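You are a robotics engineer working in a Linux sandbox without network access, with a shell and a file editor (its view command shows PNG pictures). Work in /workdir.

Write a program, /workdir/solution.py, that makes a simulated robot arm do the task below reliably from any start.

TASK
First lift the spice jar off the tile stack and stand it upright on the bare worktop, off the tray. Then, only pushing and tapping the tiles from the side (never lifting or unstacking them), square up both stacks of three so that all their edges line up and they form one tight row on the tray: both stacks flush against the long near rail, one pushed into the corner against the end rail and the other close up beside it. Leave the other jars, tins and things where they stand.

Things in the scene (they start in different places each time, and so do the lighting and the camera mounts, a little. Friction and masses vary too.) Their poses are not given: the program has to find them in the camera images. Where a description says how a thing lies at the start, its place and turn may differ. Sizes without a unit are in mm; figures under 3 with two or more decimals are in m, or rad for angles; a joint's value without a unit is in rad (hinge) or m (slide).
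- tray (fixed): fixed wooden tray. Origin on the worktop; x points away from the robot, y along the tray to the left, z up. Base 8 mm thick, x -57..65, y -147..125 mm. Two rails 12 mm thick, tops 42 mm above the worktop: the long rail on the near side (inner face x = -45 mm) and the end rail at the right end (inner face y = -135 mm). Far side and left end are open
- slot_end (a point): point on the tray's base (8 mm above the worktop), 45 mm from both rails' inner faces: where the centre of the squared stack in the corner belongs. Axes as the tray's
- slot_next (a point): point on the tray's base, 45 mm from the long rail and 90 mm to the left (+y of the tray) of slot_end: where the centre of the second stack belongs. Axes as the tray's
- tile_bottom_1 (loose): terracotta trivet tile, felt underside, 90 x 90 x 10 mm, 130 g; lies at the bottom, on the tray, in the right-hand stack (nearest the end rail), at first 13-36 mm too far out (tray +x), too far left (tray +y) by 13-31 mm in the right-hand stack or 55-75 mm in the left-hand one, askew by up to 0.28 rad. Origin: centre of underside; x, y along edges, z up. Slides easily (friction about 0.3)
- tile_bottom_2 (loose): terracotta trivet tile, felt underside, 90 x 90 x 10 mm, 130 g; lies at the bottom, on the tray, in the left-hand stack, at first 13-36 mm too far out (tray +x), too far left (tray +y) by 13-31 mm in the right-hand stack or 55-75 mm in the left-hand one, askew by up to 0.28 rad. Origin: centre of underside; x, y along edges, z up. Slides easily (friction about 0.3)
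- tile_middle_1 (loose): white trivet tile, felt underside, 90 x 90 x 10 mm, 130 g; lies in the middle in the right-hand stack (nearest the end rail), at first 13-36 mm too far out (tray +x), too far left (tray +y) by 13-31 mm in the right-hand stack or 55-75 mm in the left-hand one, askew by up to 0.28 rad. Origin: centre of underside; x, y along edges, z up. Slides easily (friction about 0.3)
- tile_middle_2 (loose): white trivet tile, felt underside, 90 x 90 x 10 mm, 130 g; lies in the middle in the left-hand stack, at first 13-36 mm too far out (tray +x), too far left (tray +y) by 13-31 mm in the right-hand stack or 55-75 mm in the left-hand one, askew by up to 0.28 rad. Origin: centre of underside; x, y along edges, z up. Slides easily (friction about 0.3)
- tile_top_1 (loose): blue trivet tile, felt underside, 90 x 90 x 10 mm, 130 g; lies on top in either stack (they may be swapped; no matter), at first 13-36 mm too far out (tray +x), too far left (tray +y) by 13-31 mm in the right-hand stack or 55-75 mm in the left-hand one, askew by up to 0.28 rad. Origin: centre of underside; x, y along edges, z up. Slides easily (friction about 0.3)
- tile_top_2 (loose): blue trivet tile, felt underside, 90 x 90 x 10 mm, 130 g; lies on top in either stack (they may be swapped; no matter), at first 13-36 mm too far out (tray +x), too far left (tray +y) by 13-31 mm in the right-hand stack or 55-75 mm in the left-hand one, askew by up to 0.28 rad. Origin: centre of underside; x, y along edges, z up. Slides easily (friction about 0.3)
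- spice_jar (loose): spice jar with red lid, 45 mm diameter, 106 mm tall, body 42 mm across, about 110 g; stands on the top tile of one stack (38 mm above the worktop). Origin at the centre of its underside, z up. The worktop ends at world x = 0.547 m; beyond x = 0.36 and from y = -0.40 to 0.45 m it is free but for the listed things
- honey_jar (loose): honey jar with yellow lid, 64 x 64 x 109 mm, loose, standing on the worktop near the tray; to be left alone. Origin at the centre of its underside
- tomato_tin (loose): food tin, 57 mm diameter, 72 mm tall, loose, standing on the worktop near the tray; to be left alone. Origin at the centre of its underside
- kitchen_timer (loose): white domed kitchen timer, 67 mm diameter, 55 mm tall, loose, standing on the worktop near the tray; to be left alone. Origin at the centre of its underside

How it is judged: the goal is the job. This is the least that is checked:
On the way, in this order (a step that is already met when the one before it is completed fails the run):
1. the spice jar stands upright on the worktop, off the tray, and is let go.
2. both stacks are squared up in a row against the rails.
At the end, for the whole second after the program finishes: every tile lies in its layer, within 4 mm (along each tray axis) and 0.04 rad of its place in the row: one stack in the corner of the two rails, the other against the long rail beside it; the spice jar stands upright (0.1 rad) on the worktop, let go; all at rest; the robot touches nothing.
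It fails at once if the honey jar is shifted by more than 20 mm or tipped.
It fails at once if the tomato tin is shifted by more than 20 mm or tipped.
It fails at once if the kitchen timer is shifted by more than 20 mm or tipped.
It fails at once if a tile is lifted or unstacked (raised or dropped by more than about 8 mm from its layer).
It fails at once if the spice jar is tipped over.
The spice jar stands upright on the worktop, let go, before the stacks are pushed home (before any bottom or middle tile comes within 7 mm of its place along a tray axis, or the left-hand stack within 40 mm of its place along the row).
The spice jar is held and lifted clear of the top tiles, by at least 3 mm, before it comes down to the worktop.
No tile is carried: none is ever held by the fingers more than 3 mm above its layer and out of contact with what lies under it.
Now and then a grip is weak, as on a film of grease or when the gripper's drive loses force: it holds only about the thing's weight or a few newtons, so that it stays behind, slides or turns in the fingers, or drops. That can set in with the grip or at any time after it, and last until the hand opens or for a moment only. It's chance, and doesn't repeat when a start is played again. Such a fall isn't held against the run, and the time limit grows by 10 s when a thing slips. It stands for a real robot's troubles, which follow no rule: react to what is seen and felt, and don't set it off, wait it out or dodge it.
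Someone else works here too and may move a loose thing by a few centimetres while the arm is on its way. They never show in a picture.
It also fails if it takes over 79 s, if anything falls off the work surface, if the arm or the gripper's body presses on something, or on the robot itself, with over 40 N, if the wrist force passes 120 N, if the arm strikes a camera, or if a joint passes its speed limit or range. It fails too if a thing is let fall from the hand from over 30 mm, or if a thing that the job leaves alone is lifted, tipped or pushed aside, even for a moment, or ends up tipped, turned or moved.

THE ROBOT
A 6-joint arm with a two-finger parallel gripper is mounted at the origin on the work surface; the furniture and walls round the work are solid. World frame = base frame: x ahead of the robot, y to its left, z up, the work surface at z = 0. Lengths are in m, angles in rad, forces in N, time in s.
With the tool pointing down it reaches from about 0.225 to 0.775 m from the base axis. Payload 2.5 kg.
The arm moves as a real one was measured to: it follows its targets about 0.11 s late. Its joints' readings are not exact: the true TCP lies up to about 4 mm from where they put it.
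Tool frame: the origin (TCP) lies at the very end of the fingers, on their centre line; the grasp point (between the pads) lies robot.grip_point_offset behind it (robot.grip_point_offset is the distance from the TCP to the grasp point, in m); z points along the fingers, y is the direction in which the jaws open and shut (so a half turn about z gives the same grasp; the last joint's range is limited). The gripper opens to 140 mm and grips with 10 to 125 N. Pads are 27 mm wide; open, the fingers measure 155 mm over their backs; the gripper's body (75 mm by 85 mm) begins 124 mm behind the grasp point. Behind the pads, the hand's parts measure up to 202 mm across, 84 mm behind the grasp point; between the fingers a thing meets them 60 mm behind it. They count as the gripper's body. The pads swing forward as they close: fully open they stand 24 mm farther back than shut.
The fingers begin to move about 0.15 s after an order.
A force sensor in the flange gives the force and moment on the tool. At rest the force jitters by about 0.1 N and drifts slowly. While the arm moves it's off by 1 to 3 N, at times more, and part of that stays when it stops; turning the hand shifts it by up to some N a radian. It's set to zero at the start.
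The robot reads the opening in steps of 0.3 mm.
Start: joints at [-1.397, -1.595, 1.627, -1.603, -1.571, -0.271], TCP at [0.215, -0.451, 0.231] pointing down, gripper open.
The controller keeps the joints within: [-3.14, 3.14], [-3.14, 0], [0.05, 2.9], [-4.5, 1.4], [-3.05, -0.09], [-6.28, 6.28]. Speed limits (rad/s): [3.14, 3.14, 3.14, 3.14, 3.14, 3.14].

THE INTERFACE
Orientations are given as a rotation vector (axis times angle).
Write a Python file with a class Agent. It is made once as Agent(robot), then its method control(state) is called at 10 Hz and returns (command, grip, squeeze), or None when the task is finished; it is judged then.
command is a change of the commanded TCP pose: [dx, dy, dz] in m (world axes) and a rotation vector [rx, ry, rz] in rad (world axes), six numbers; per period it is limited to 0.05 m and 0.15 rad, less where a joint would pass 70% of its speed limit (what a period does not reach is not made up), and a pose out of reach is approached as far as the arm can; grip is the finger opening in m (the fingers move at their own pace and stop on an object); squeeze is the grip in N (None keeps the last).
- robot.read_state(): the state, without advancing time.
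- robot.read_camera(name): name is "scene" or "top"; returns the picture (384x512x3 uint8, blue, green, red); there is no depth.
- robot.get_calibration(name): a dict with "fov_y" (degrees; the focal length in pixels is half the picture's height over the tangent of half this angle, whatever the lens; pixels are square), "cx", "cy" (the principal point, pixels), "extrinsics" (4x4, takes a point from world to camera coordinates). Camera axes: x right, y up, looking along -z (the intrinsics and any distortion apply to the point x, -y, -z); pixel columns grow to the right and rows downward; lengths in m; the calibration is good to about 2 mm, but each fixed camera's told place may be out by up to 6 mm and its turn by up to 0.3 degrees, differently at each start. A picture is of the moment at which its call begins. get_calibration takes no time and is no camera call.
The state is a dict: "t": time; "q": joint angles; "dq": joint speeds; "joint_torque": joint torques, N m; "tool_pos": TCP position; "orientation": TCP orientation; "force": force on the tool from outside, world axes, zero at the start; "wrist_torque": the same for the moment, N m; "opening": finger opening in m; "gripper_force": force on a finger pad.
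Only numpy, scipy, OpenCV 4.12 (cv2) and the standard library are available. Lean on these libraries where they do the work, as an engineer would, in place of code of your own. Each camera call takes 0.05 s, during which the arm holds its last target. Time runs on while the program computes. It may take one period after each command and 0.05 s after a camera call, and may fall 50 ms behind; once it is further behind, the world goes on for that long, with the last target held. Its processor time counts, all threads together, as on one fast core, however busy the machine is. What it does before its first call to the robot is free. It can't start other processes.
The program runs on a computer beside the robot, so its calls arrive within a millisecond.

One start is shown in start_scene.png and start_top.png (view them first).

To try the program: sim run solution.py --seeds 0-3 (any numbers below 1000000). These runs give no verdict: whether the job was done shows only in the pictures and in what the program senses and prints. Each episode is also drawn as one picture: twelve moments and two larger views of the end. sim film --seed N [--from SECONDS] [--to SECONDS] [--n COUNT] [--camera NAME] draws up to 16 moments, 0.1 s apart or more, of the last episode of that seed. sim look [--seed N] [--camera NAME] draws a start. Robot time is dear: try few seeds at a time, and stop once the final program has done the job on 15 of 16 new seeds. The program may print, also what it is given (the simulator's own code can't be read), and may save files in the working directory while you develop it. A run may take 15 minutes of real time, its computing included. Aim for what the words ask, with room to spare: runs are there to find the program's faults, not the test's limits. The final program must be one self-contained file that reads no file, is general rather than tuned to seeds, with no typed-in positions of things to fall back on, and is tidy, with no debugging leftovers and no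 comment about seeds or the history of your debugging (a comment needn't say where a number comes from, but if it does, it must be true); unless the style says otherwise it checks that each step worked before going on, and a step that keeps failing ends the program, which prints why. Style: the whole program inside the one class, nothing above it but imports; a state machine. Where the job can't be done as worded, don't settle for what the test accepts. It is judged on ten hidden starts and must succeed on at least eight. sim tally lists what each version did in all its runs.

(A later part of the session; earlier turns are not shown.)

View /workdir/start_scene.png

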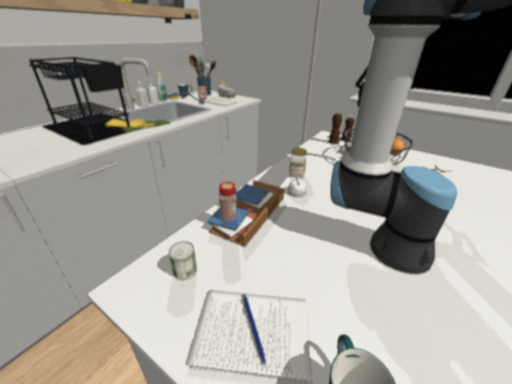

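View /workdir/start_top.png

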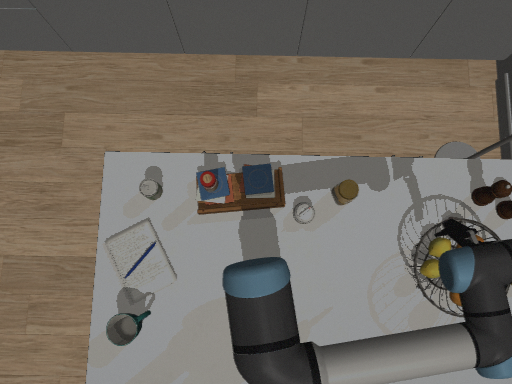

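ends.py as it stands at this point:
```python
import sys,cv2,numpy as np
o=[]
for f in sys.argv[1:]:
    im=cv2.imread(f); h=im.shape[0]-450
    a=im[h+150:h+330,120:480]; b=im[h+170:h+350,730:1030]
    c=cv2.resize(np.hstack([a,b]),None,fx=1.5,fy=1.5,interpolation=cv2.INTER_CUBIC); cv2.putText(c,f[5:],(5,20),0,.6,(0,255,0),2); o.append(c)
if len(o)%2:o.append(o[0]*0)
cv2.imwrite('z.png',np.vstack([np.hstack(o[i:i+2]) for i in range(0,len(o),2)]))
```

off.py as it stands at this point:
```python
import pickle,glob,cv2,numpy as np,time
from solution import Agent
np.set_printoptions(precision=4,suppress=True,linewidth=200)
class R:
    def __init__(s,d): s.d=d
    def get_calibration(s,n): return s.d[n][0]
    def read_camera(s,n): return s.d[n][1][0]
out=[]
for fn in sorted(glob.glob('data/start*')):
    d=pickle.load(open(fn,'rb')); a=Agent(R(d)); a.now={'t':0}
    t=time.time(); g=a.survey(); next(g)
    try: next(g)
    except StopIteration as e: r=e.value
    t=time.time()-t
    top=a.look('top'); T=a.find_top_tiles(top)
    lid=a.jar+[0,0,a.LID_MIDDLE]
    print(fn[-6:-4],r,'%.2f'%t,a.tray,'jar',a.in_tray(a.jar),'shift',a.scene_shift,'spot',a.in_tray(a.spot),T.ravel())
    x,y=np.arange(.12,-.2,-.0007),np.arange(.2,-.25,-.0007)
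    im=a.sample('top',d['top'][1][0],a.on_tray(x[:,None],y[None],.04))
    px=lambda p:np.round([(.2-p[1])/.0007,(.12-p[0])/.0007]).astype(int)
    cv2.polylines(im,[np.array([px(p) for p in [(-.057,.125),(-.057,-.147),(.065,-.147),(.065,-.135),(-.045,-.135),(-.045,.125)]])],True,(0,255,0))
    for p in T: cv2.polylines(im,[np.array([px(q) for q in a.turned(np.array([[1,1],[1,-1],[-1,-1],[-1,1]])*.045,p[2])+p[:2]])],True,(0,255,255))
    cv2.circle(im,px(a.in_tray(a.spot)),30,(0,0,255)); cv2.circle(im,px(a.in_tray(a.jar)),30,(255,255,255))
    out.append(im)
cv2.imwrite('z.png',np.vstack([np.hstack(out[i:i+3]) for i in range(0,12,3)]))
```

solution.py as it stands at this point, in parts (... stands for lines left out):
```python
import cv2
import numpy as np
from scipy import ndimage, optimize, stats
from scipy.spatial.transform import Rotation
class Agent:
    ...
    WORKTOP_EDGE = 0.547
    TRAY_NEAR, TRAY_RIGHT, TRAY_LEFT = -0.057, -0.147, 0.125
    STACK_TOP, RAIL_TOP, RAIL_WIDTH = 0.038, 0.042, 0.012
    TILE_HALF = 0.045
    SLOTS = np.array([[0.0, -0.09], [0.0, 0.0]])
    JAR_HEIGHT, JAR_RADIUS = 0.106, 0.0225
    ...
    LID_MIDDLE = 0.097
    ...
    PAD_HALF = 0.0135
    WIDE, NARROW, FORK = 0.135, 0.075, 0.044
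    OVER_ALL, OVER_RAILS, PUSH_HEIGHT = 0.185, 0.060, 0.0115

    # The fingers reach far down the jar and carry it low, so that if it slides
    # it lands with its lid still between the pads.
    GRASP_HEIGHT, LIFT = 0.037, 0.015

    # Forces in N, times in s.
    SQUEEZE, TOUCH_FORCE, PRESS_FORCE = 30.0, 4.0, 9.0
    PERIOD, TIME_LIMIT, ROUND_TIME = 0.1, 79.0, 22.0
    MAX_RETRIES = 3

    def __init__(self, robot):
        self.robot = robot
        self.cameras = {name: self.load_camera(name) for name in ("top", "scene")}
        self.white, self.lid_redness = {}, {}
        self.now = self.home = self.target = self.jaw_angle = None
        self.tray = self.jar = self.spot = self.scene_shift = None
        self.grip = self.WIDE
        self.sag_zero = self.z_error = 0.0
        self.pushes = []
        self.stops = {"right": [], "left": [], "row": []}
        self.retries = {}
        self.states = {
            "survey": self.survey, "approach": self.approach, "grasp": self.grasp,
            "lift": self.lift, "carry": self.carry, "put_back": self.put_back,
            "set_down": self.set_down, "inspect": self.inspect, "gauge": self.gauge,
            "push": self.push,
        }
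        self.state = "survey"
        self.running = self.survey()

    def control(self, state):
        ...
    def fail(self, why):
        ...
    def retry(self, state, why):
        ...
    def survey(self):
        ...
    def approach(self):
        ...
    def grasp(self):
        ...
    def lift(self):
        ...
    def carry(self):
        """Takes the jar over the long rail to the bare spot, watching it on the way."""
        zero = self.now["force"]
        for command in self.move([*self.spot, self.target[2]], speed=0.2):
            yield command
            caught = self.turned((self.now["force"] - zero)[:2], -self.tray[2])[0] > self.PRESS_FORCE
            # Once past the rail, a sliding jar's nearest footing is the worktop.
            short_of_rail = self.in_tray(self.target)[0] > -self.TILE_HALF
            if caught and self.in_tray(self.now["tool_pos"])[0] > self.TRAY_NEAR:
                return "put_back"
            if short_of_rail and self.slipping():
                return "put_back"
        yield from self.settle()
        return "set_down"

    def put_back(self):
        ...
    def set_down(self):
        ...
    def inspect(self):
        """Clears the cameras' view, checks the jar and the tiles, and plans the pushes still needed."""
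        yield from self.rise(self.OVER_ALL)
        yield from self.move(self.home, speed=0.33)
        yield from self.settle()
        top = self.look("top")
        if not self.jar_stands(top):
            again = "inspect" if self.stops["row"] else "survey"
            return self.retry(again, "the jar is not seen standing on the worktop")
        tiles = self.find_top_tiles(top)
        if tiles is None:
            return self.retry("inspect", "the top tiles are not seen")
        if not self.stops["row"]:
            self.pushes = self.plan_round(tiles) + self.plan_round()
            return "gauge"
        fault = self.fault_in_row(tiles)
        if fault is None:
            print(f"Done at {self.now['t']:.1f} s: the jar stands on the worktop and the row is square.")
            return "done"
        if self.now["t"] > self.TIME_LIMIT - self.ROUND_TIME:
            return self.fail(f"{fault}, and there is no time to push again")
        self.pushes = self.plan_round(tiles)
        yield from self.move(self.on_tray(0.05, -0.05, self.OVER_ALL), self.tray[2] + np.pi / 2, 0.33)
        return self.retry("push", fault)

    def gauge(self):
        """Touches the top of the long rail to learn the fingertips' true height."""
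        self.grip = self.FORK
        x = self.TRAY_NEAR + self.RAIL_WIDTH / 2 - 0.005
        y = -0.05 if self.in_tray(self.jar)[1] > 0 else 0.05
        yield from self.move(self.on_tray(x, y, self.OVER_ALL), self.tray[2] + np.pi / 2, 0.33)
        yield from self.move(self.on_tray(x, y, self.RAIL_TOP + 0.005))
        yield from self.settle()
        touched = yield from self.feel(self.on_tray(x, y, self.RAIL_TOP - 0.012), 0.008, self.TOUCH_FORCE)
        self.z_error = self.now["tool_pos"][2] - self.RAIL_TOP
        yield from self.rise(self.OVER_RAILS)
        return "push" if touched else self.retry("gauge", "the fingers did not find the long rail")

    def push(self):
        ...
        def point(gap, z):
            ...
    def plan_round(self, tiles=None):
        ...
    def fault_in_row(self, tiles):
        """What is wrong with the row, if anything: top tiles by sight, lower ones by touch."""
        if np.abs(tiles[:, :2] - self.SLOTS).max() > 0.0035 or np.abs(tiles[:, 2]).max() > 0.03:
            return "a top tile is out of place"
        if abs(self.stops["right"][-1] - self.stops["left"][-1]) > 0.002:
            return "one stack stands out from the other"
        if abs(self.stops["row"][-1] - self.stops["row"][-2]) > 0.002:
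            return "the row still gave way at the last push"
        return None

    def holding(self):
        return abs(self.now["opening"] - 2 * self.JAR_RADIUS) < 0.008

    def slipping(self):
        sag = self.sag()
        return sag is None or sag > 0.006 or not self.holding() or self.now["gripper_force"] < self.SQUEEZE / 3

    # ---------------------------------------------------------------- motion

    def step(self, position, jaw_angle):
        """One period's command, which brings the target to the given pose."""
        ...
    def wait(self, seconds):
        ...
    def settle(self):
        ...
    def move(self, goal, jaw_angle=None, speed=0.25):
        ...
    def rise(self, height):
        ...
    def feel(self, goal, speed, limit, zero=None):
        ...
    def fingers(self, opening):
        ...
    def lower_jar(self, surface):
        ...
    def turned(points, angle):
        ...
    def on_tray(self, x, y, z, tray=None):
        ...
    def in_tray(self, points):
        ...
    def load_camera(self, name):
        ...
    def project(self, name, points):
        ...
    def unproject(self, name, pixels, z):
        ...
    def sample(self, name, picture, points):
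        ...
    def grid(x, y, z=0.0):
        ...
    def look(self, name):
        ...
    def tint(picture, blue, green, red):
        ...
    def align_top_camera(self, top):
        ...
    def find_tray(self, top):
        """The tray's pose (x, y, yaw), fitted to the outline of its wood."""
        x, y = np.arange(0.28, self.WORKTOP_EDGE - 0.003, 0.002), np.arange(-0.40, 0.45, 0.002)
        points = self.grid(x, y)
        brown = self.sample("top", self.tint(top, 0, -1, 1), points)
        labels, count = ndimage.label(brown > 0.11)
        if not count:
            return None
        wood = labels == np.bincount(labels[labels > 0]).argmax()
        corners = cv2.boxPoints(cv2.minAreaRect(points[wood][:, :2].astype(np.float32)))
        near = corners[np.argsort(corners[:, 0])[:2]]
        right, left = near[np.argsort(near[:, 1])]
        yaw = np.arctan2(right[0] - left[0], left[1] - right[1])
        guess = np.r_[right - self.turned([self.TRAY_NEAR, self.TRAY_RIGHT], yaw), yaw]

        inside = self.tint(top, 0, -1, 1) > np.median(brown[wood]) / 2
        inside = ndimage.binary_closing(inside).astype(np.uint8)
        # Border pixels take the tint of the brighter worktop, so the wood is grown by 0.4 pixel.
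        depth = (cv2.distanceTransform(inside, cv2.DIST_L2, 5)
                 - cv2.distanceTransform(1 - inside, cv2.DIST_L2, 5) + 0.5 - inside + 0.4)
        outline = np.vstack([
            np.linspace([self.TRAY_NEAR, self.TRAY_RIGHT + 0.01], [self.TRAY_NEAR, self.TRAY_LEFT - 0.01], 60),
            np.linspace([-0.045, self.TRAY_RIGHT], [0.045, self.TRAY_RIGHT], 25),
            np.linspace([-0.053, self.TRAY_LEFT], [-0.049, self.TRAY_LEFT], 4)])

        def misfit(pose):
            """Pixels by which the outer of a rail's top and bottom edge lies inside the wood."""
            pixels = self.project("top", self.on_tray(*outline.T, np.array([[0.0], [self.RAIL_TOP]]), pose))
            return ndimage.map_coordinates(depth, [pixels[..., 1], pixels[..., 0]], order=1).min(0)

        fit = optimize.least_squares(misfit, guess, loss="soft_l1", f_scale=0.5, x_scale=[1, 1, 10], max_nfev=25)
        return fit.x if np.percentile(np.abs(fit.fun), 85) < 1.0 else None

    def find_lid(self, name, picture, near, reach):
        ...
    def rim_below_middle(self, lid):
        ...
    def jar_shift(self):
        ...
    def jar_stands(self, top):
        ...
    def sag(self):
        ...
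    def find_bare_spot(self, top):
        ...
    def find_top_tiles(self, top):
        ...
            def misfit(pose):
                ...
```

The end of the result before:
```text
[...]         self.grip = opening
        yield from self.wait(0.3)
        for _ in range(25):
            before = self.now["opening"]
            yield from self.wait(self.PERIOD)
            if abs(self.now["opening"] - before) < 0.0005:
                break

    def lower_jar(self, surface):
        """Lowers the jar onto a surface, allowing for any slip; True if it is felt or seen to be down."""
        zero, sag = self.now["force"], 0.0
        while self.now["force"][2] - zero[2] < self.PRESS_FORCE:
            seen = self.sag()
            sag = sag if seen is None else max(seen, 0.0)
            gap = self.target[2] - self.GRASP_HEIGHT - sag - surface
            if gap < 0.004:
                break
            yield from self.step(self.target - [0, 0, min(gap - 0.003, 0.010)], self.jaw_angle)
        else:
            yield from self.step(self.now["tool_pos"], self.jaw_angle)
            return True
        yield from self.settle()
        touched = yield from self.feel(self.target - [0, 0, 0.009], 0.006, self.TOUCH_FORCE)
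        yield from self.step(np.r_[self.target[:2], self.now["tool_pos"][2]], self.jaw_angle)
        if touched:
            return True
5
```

```bash
cd /workdir; cat > edit.py <<'E'
s=open('solution.py').read()
def rep(a,b):
    global s
    assert s.count(a)==1,a
    s=s.replace(a,b)
rep('self.move(self.home, speed=0.33)','self.move(self.home, speed=0.28)')
rep('self.RAIL_TOP + 0.005))','self.RAIL_TOP + 0.006))')
rep('''            print(f"Done at {self.now['t']:.1f} s: the jar stands on the worktop and the row is square.")
''','''            print(f"Done at {self.now['t']:.1f} s: the jar stands on the worktop; the top tiles are within "
                  f"{1000 * np.abs(tiles[:, :2] - self.SLOTS).max():.1f} mm and "
                  f"{np.abs(tiles[:, 2]).max():.3f} rad of their places.")
''')
rep('''    def holding(self):
''','''    def holding(self):
        """Whether the fingers stand as far apart as the jar is wide."""
''')
rep('''    def slipping(self):
''','''    def slipping(self):
        """Whether the jar is seen to slide or the grip is felt to fail."""
''')
rep('''            # Once past the rail, a sliding jar's nearest footing is the worktop.
            short_of_rail = self.in_tray(self.target)[0] > -self.TILE_HALF
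            if caught and self.in_tray(self.now["tool_pos"])[0] > self.TRAY_NEAR:
                return "put_back"
            if short_of_rail and self.slipping():
''','''            if caught and self.in_tray(self.now["tool_pos"])[0] > self.TRAY_NEAR:
                return "put_back"
            # From the rail on, a sliding jar's nearest footing is the worktop, so the move goes on.
            if self.in_tray(self.target)[0] > -self.TILE_HALF and self.slipping():
''')
rep('''        self.sag_zero = self.z_error = 0.0
        self.pushes = []
        self.stops = {"right": [], "left": [], "row": []}
''','''        self.sag_zero = self.z_error = 0.0
        self.pushes = []  # still to be made
        self.stops = {"right": [], "left": [], "row": []}  # the gaps at which past pushes ended
''')
open('solution.py','w').write(s)
E
python3 edit.py; md5sum solution.py; sim run solution.py --seeds 100-103; sim run solution.py --seeds 104-107
```

```text
45abad38dba8baf2954a23b5e328d0e3  solution.py
seed 100: ran (73.75 s)
  peaks (forces smoothed over 0.04 s; joint_speed as a share of its limit): {'wrist_N': 17.73, 'joint_speed': 0.52}
  printed:
    Retrying from 'push' at 54.6 s: a top tile is out of place.
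    Stopped in 'inspect' at 72.3 s: a top tile is out of place, and there is no time to push again.
seed 101: ran (53.5 s)
  peaks (forces smoothed over 0.04 s; joint_speed as a share of its limit): {'wrist_N': 19.1, 'joint_speed': 0.5}
  printed:
    Done at 52.1 s: the jar stands on the worktop; the top tiles are within 1.3 mm and 0.006 rad of their places.
seed 102: ran (54.35 s)
  peaks (forces smoothed over 0.04 s; joint_speed as a share of its limit): {'wrist_N': 18.11, 'joint_speed': 0.5}
  printed:
    Done at 53.0 s: the jar stands on the worktop; the top tiles are within 3.2 mm and 0.006 rad of their places.
seed 103: ran (54.55 s)
  peaks (forces smoothed over 0.04 s; joint_speed as a share of its limit): {'wrist_N': 21.38, 'joint_speed': 0.49}
  printed:
    Done at 53.1 s: the jar stands on the worktop; the top tiles are within 1.5 mm and 0.007 rad of their places.
seed 100 drawn, picture: /workdir/pics/film_41_100.png
seed 101 drawn, picture: /workdir/pics/film_41_101.png
seed 102 drawn, picture: /workdir/pics/film_41_102.png
seed 103 drawn, picture: /workdir/pics/film_41_103.png
4 run
seed 104: ran (54.4 s)
  peaks (forces smoothed over 0.04 s; joint_speed as a share of its limit): {'wrist_N': 23.04, 'joint_speed': 0.51}
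  printed:
    Done at 53.0 s: the jar stands on the worktop; the top tiles are within 1.4 mm and 0.007 rad of their places.
seed 105: ran (54.8 s)
  peaks (forces smoothed over 0.04 s; joint_speed as a share of its limit): {'wrist_N': 17.73, 'joint_speed': 0.51}
  printed:
    Done at 53.4 s: the jar stands on the worktop; the top tiles are within 1.3 mm and 0.009 rad of their places.
seed 106: ran (52.1 s)
  peaks (forces smoothed over 0.04 s; joint_speed as a share of its limit): {'wrist_N': 19.53, 'joint_speed': 0.51}
  printed:
    Done at 50.7 s: the jar stands on the worktop; the top tiles are within 1.0 mm and 0.008 rad of their places.
seed 107: ran (52.65 s)
  peaks (forces smoothed over 0.04 s; joint_speed as a share of its limit): {'wrist_N': 23.21, 'joint_speed': 0.49}
  printed:
    Done at 51.2 s: the jar stands on the worktop; the top tiles are within 1.6 mm and 0.010 rad of their places.
seed 104 drawn, picture: /workdir/pics/film_45_104.png
seed 105 drawn, picture: /workdir/pics/film_45_105.png
seed 106 drawn, picture: /workdir/pics/film_45_106.png
seed 107 drawn, picture: /workdir/pics/film_45_107.png
4 run
```

```bash
cd /workdir; python3 ends.py pics/film_41_* pics/film_45_*
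```

View /workdir/z.png

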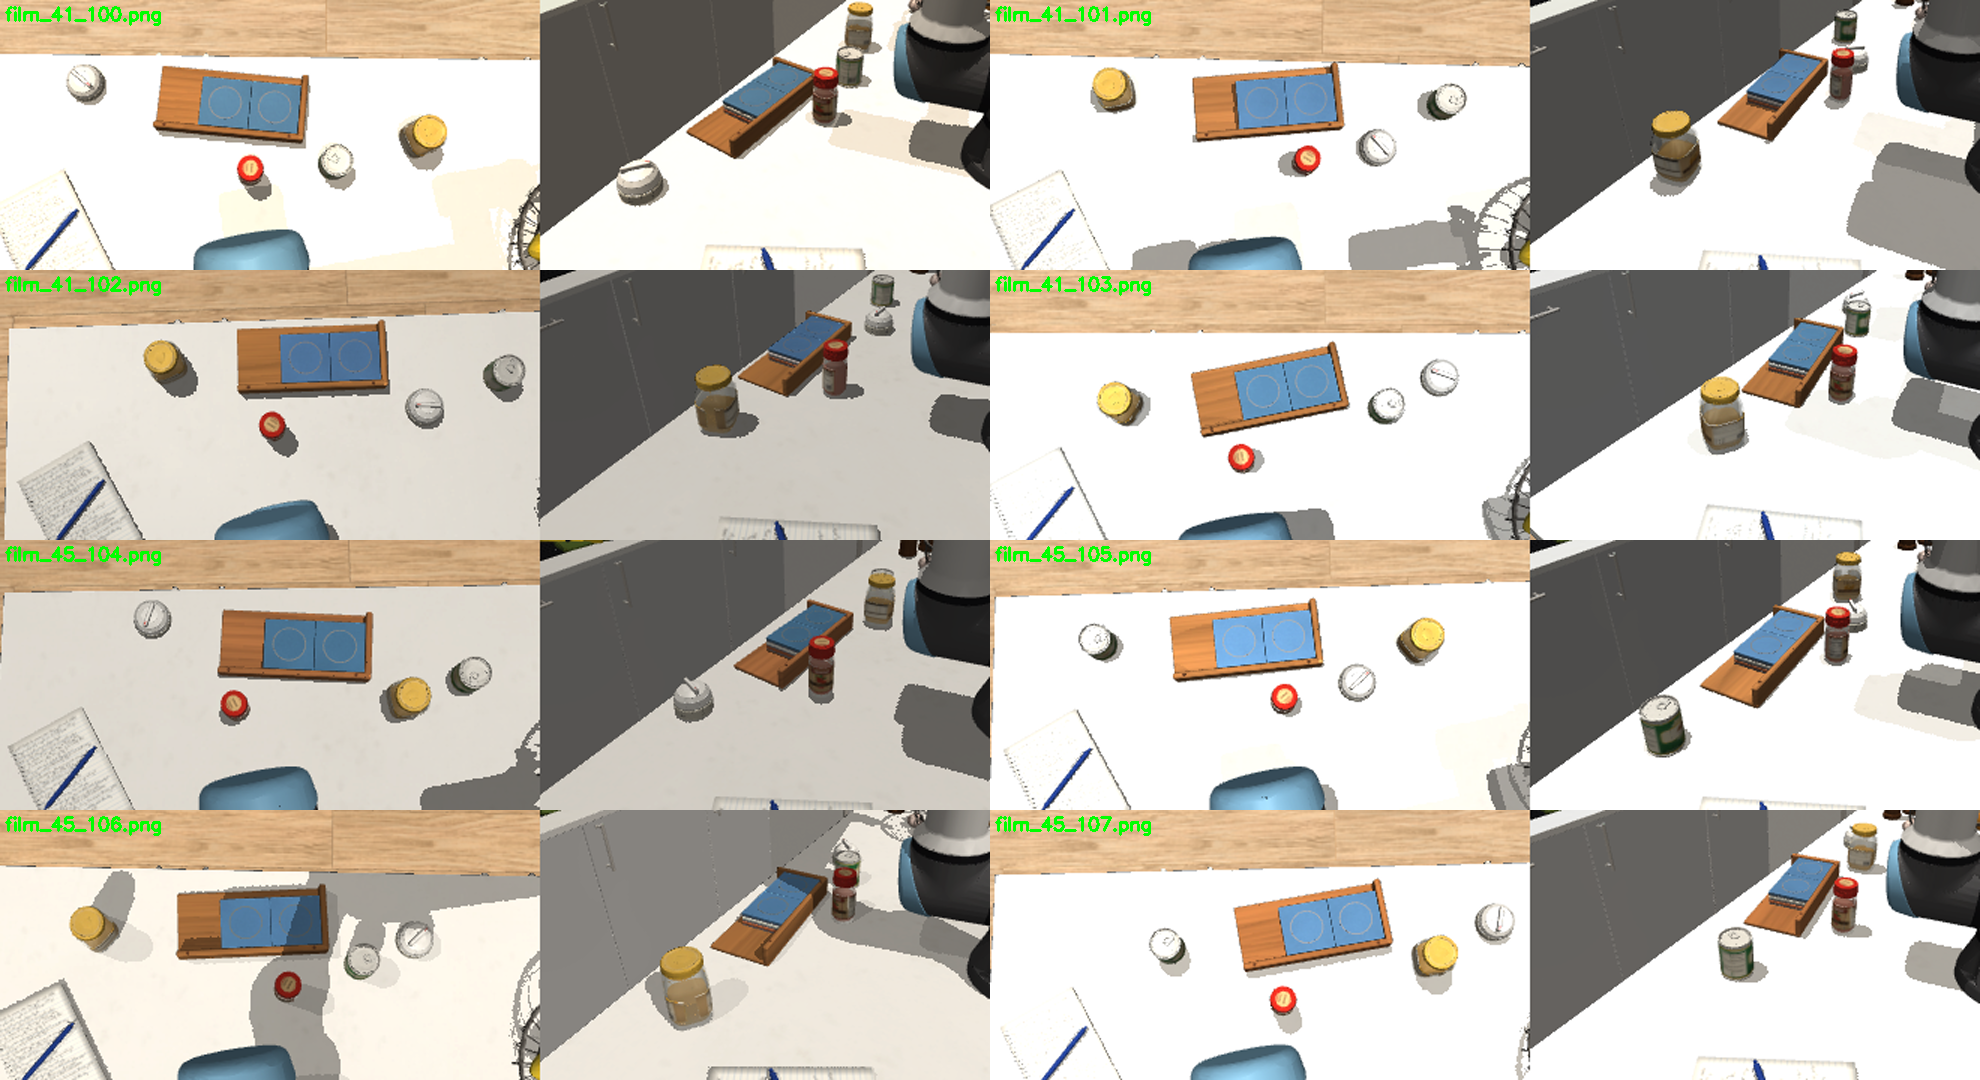

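```bash
cd /workdir; cat solution.py wrap.txt | sed 's/0.1, 79.0, 22.0/0.1, 60.0, 22.0/' > dev.py; sim run dev.py --seeds 100; sim run dev.py --seeds 102
cat > endfit.py <<'E'
import pickle,glob,cv2,numpy as np,sys
from solution import Agent
np.set_printoptions(precision=1,suppress=True,linewidth=200,floatmode='fixed')
out=[]
for fn in sorted(glob.glob('data/run*')):
    d=pickle.load(open(fn,'rb'))
    if d['log'][-1][1]['t']<40: continue
    tops=[p[3] for p in d['pics'] if p[2]=='top']
    class R:
        im=tops[0]
        def get_calibration(s,n): return d['cal'][n]
        def read_camera(s,n): return s.im
    r=R(); a=Agent(r); top=a.look('top'); a.align_top_camera(top); a.tray=a.find_tray(top)
    r.im=tops[-1]; top=a.look('top'); T=a.find_top_tiles(top); T2=T.copy(); T2[:,:2]-=a.SLOTS
    print(fn[-10:],a.tray*1000,(a.find_tray(top)-a.tray)*1000,T2.ravel()*1000)
    x,y=np.arange(.09,-.08,-.0004),np.arange(.14,-.17,-.0004)
    P=a.on_tray(x[:,None],y[None],.04)
    im=a.sample('top',tops[-1],P); im2=cv2.applyColorMap(np.clip(a.sample('top',a.tint(top,1,0,-1),P)*300+128,0,255).astype('u1'),cv2.COLORMAP_TURBO)
    px=lambda p:np.round([(.14-p[1])/.0004,(.09-p[0])/.0004]).astype(int)
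    for i in (im,im2):
      cv2.polylines(i,[np.array([px(p) for p in [(-.057,.125),(-.057,-.147),(.065,-.147),(.065,-.135),(-.045,-.135),(-.045,.125)]])],True,(0,255,0))
      for p in T: cv2.polylines(i,[np.array([px(q) for q in a.turned(np.array([[1,1],[1,-1],[-1,-1],[-1,1]])*.045,p[2])+p[:2]])],True,(0,255,255))
    out.append(np.hstack([im,im2]))
cv2.imwrite('z.png',np.vstack(out[-3:]))
E
python3 endfit.py
```

View /workdir/z.png

```text
seed 100: ran (54.25 s)
  peaks (forces smoothed over 0.04 s; joint_speed as a share of its limit): {'wrist_N': 17.64, 'joint_speed': 0.52}
  printed:
    tiles [ 30.7 -59.5 -97.2  27.6  70.3 -37.9]
    tiles [ -5.2 -88.8  -1.5  -5.2  -1.9  -4.1]
    Stopped in 'inspect' at 52.8 s: a top tile is out of place, and there is no time to push again.
    data/run_1799224446628.pkl failed t=52.8 zerr -3.3 {'right': [-8.2, -8.3], 'left': [-8.2, -8.2], 'row': [7.9, 7.8]}
    apj:0.0 apj:0.8 grs:-1.0 lis:-0.2 cas:-0.7 cas:-0.4 cas:-0.3 ses:1.8 ses:0.6 ses:1.3 ses:0.3 ses:0.2 ses:0.7 inj:2.8 inj:2.5
seed 100 drawn, picture: /workdir/pics/film_46_100.png
1 run
seed 102: ran (54.45 s)
  peaks (forces smoothed over 0.04 s; joint_speed as a share of its limit): {'wrist_N': 18.11, 'joint_speed': 0.5}
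  printed:
    tiles [  31.2  -74.1 -206.2   26.8   66.7 -237.8]
    tiles [ -2.9 -89.2  -1.5  -3.2  -0.6   5.6]
    Done at 53.0 s: the jar stands on the worktop; the top tiles are within 3.2 mm and 0.006 rad of their places.
    data/run_1799224485480.pkl done t=53.0 zerr -3.3 {'right': [-4.6, -4.5], 'left': [-4.8, -4.7], 'row': [-3.9, -4.1]}
    apj:0.4 apj:0.9 grs:-0.5 lis:0.3 cas:0.2 cas:-0.1 cas:-0.1 ses:0.5 ses:0.4 ses:0.5 ses:0.4 ses:0.4 ses:0.5 inj:3.4 inj:2.7
seed 102 drawn, picture: /workdir/pics/film_47_102.png
1 run
597801.pkl [444.4  11.6 -99.2] [ 0.1 -0.0 -0.7] [-0.1  1.6 -2.4 -0.4 -0.5 -1.4]
797670.pkl [438.9  33.1 233.1] [ 0.1 -0.2  2.5] [-0.5  0.3 -5.1 -0.2 -1.3 -4.6]
799700.pkl [449.4 104.5 106.3] [-0.1  0.1 -0.6] [-1.1  0.7 -5.0 -1.1 -0.9  2.7]
801787.pkl [451.5 152.7 -72.4] [ 0.0 -0.1  0.8] [-0.8  1.1  8.3 -1.0 -2.3  5.4]
809037.pkl [438.8 128.8 -66.5] [-0.1 -0.2  1.3] [-1.2  1.0 -2.8 -1.3 -0.7  1.1]
446628.pkl [455.9  83.4 -84.7] [-0.0  0.0  2.0] [-5.2  1.5  2.7 -5.2 -1.8 -4.8]
485480.pkl [468.0 -13.9   1.7] [ 4.7  0.2 50.2] [-2.9  0.8  0.1 -3.0 -0.6  4.8]
```

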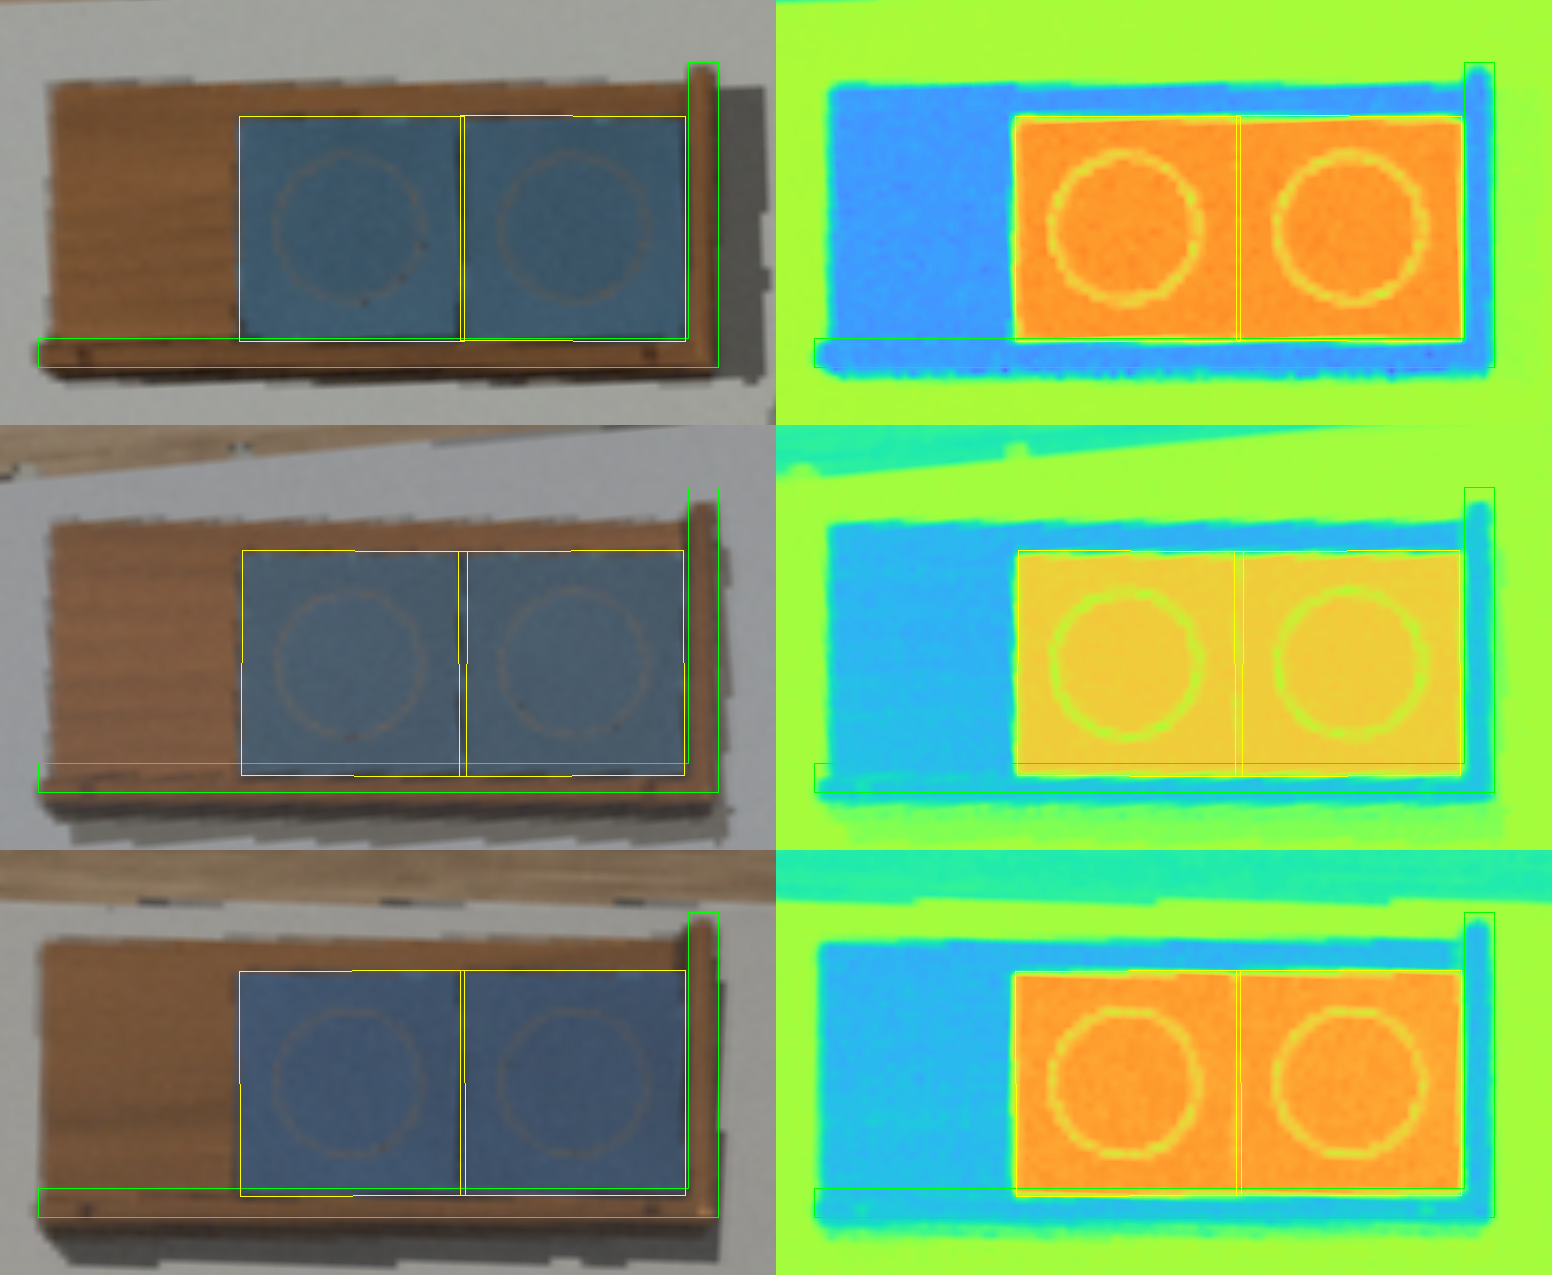

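```bash
cd /workdir; cat > prof.py <<'E'
import pickle,glob,cv2,numpy as np,sys
from solution import Agent
np.set_printoptions(precision=2,suppress=True,linewidth=220,floatmode='fixed')
def items():
    for fn in sorted(glob.glob('data/start*')):
        d=pickle.load(open(fn,'rb')); yield fn[-6:-4],d['top'][0],d['scene'][0],d['top'][1]
    for fn in sorted(glob.glob('data/run*'))[-2:]:
        d=pickle.load(open(fn,'rb')); yield fn[-7:-4],d['cal']['top'],d['cal']['scene'],[p[3] for p in d['pics'] if p[2]=='top']
class R:
    def __init__(s,a,b): s.c={'top':a,'scene':b}
    def get_calibration(s,n): return s.c[n]
    def read_camera(s,n): return s.im
if __name__=='__main__':
  for n,a_,b_,ims in items():
    r=R(a_,b_); r.im=ims[0]; a=Agent(r); top=a.look('top'); a.align_top_camera(top); a.tray=a.find_tray(top)
    P=a.on_tray(np.arange(-.042,-.075,-.003)[:,None],np.arange(-.12,.1,.002)[None],0.)
    print(n,'blue',np.median(a.sample('top',top,P)[...,0],1),'brown',np.median(a.sample('top',a.tint(top,0,-1,1),P),1))
E
python3 prof.py
```

```text
00 blue [0.29 0.31 0.31 0.24 0.21 0.62 1.00 1.01 1.01 1.01 1.01] brown [0.14 0.14 0.14 0.13 0.09 0.03 0.00 0.00 0.00 0.00 0.00]
01 blue [0.29 0.32 0.31 0.24 0.18 0.38 0.68 1.00 1.01 1.01 1.01] brown [ 0.15  0.15  0.15  0.14  0.11  0.03  0.00 -0.00 -0.00 -0.00 -0.00]
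02 blue [0.26 0.28 0.29 0.23 0.16 0.41 0.96 1.03 1.03 1.03 1.03] brown [ 0.14  0.14  0.14  0.14  0.11  0.04  0.00 -0.00 -0.00 -0.00 -0.00]
03 blue [0.27 0.30 0.31 0.22 0.18 0.52 0.98 1.01 1.01 1.01 1.01] brown [ 0.13  0.13  0.13  0.12  0.09  0.03  0.00 -0.00 -0.00 -0.00 -0.00]
04 blue [0.34 0.39 0.39 0.29 0.19 0.49 0.91 1.00 1.00 1.00 1.00] brown [ 0.15  0.15  0.15  0.15  0.11  0.04  0.00 -0.00  0.00  0.00  0.00]
05 blue [0.28 0.33 0.33 0.27 0.16 0.43 0.93 1.00 1.00 1.00 1.00] brown [ 0.16  0.17  0.17  0.16  0.12  0.05  0.00 -0.00 -0.00 -0.00 -0.00]
06 blue [0.42 0.44 0.46 0.46 0.38 0.35 0.55 0.81 0.83 0.96 1.00] brown [ 0.11  0.11  0.11  0.11  0.08  0.05  0.02  0.00  0.00  0.00 -0.00]
07 blue [0.30 0.28 0.31 0.28 0.21 0.40 0.88 0.98 1.00 1.00 1.00] brown [ 0.15  0.15  0.15  0.15  0.12  0.04  0.00  0.00  0.00 -0.00 -0.00]
08 blue [0.28 0.32 0.32 0.21 0.17 0.52 0.99 1.00 1.00 1.00 1.00] brown [ 0.18  0.18  0.18  0.17  0.12  0.04  0.00  0.00 -0.00  0.00  0.00]
09 blue [0.33 0.33 0.28 0.17 0.15 0.40 0.63 0.69 0.70 0.94 1.00] brown [ 0.15  0.15  0.15  0.13  0.10  0.04  0.01  0.01  0.01  0.00 -0.00]
10 blue [0.37 0.40 0.40 0.35 0.30 0.45 0.88 1.00 1.00 1.00 1.00] brown [ 0.12  0.13  0.13  0.11  0.08  0.04  0.01  0.00  0.00  0.00 -0.00]
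11 blue [0.30 0.30 0.26 0.17 0.16 0.40 0.60 0.61 0.61 0.61 0.61] brown [0.13 0.13 0.13 0.12 0.10 0.03 0.00 0.00 0.00 0.00 0.00]
628 blue [0.41 0.38 0.39 0.40 0.37 0.33 0.36 0.55 0.63 0.64 0.91] brown [0.13 0.11 0.12 0.12 0.10 0.05 0.03 0.02 0.01 0.01 0.00]
480 blue [0.36 0.38 0.38 0.35 0.29 0.28 0.39 0.49 0.50 0.56 1.00] brown [ 0.11  0.12  0.11  0.11  0.07  0.05  0.02  0.00  0.00  0.00 -0.00]
```

```bash
cd /workdir; cat > edit.py <<'E'
s=open('solution.py').read()
a=s.index('        brown = self.sample("top", self.tint(top, 0, -1, 1), points)'); b=s.index('        # Border pixels take')
s=s[:a]+'''        brown = self.tint(top, 0, -1, 1)
        flat = self.sample("top", brown, points)
        labels, count = ndimage.label(flat > 0.6 * np.percentile(flat, 96))
        if not count:
            return None
        wood = labels == np.bincount(labels[labels > 0]).argmax()
        along = wood.any(0)
        yaw = -np.arctan(stats.siegelslopes(x[wood.argmax(0)][along], y[along])[0])
        corner = np.percentile(self.turned(points[wood][:, :2], -yaw), 0.5, axis=0)
        guess = np.r_[self.turned(corner - [self.TRAY_NEAR, self.TRAY_RIGHT], yaw), yaw]

        # A rail's shaded face loses its tint, but is darker than the lit wood and the worktop's shadows.
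        tinted = brown > np.median(flat[wood]) / 2
        dark = top[..., 0] < np.median(self.sample("top", top, points)[wood, 0])
        inside = tinted | (dark & ndimage.binary_dilation(tinted, iterations=3))
        inside = ndimage.binary_closing(inside).astype(np.uint8)
'''+s[b:]
old='if np.abs(tiles[:, :2] - self.SLOTS).max() > 0.0035 or'
assert old in s
s=s.replace(old,'if (tiles[:, :2] - self.SLOTS).max() > 0.0035 or')
s=s.replace('''return "a top tile is out of place"''','''return "a top tile is askew or stands off the rails"''')
open('solution.py','w').write(s)
E
python3 edit.py; python3 endfit.py; cat > stab.py <<'E'
from prof import *
for n,a_,b_,ims in items():
    o=[]
    for im in ims:
        r=R(a_,b_); r.im=im; a=Agent(r); top=a.look('top'); a.align_top_camera(top); t=a.find_tray(top); o.append(None if t is None else t*1000)
    print(n,*o)
E
python3 stab.py; python3 off.py >/dev/null
```

View /workdir/z.png

```text
597801.pkl [444.0  11.7 -99.3] [-0.2  0.0 -1.8] [ 0.1  1.2  1.8 -0.1 -0.6 -1.9]
797670.pkl [438.5  32.7 233.2] [-0.1 -0.1 -0.2] [-0.0  0.6  3.9  0.1 -1.2 -3.0]
799700.pkl [448.3 104.4 103.4] [-0.0 -0.0  1.0] [ 0.2  0.7  0.1  0.0 -0.9  4.4]
801787.pkl [450.5 152.8 -71.3] [-0.0 -0.2 -0.5] [ 0.1  1.0 -1.6  0.2 -2.3  0.1]
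809037.pkl [437.7 128.8 -67.6] [-0.3 -0.5 -2.0] [ 0.1  1.1 -1.2 -0.1 -0.6  4.8]
00 [444.00  11.70 -99.34] [ 443.86   11.77 -100.99]
01 [438.49  32.71 233.25] [438.40  32.65 233.54]
02 [437.66 128.78 -67.56] [437.58 128.84 -66.46]
03 [448.35 104.45 103.44] [448.31 104.41 102.80]
04 [450.53 152.82 -71.28] [450.53 152.72 -72.08]
05 [424.22 182.22   6.84] [424.23 182.22   6.84]
06 [447.82 -53.83  20.07] [447.82 -53.84  20.00]
07 [414.22 201.68 -15.95] [414.23 201.77 -16.35]
08 [422.21 189.90 176.58] [422.24 189.80 177.07]
09 [436.41 113.20 172.45] [436.40 113.20 172.44]
10 [462.63 -65.53 -47.95] [462.61 -65.53 -47.72]
11 [455.05  -7.32 -91.96] [455.23  -7.18 -93.54]
628 [450.19  83.76 -85.23] [450.13  83.72 -86.72] None None
480 [464.05 -14.10   2.67] [463.91 -14.06   4.79] None [463.72 -13.88   5.04]
Traceback (most recent call last):
  File "/workdir/endfit.py", line 15, in <module>
    print(fn[-10:],a.tray*1000,(a.find_tray(top)-a.tray)*1000,T2.ravel()*1000)
                                ~~~~~~~~~~~~~~~~^~~~~~~
TypeError: unsupported operand type(s) for -: 'NoneType' and 'float'
```

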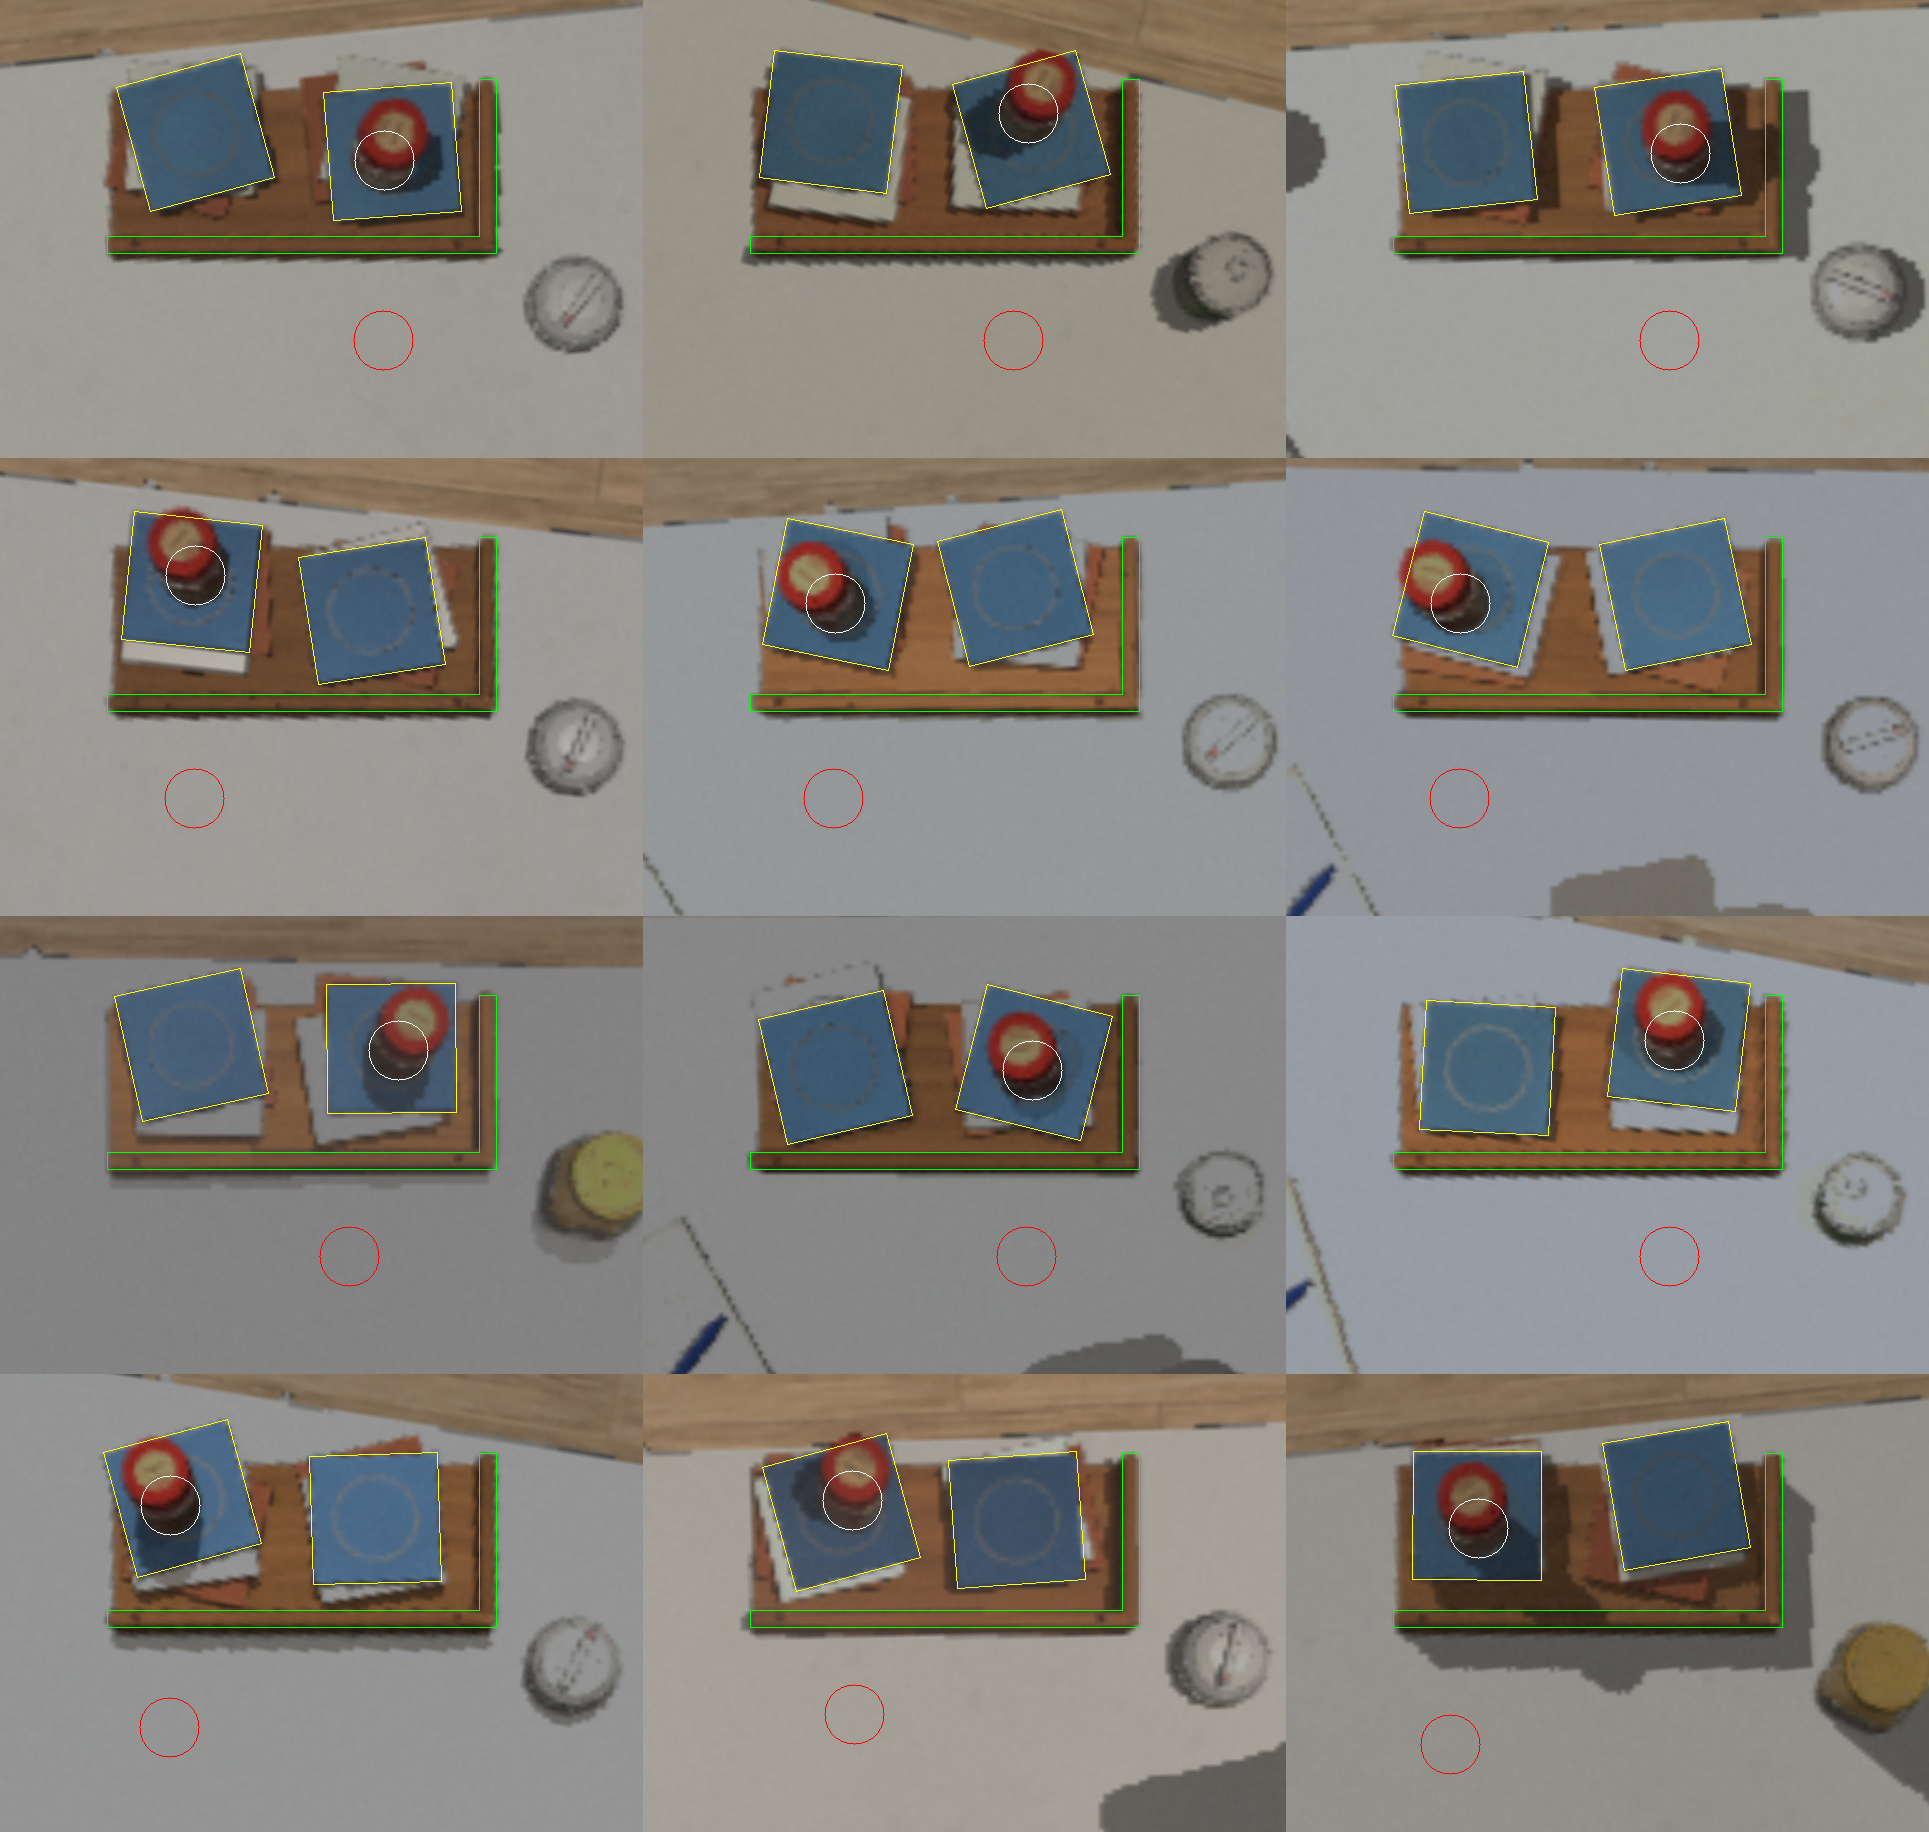

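```bash
cd /workdir; sed 's/^        return fit.x if np.percentile/        global DBG; DBG=(inside,guess,fit,wood)\n&/' solution.py > dbg.py; cat > d2.py <<'E'
from prof import *
import dbg
o=[]
for n,a_,b_,ims in list(items())[-2:]:
    for im in ims:
        r=R(a_,b_); r.im=im; a=dbg.Agent(r); top=a.look('top'); a.align_top_camera(top); t=a.find_tray(top); i,g,f,w=dbg.DBG
        print(n,g*1000,f.x*1000,f.nfev,np.percentile(np.abs(f.fun),85),f.fun[::6]); o.append(cv2.resize(i[140:230,180:340]*255,None,fx=3,fy=3,interpolation=0))
cv2.imwrite('z.png',np.vstack([np.hstack(o[:4]),np.hstack(o[4:])]))
E
python3 d2.py
```

View /workdir/z.png

```text
628 [458.08  83.11 -84.54] [450.19  83.76 -85.23] 13 0.34917182 [-0.02 -0.26 -0.15  0.27  0.03 -0.21 -0.30  0.32  0.09 -0.15  0.11 -0.32 -0.10  0.30 -0.29]
628 [458.02  83.29 -84.54] [450.13  83.72 -86.72] 13 0.33988392 [-0.10 -0.33 -0.19  0.22 -0.00 -0.23  0.29  0.32  0.10 -0.13  0.12 -0.34 -0.11  0.29 -0.14]
628 [457.85  83.08 -84.54] [460.07  83.36 -32.98] 13 1.5192429 [ 1.48 -0.85 -0.21  0.44  0.11  0.73  1.37  2.06  2.01  1.35 -0.92 -0.14  0.23  0.43  0.44]
628 [457.95  83.07 -83.14] [460.18  83.35 -34.13] 15 1.5906959 [ 1.46 -0.85 -0.21  0.42  0.10  0.69  1.33  2.00  2.07  1.43 -0.90 -0.13  0.21  0.42  0.44]
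480 [471.00 -17.00  -0.00] [464.05 -14.10   2.67] 16 0.3625523 [ 0.09 -0.18 -0.44  0.29  0.02 -0.25  0.28  0.22 -0.05 -0.32 -0.24  0.15  0.16 -0.06  0.32]
480 [471.00 -17.00  -0.00] [463.91 -14.06   4.79] 17 0.37392133 [ 0.14 -0.15 -0.27  0.28 -0.00 -0.28 -0.11  0.15 -0.14 -0.32 -0.25  0.16 -0.44 -0.03  0.37]
480 [471.00 -17.00  -0.00] [470.03  -6.08  81.47] 20 1.5788885 [ 0.07 -0.20  0.24  1.16  1.20  1.86  1.97  1.07  0.17 -0.01  0.77  0.48 -0.45 -0.37  0.23]
480 [471.00 -17.00  -0.00] [463.72 -13.88   5.04] 13 0.39256528 [ 0.09 -0.20 -0.28  0.23 -0.06 -0.35  0.37  0.08 -0.21 -0.36 -0.20  0.21  0.19  0.03  0.43]
```

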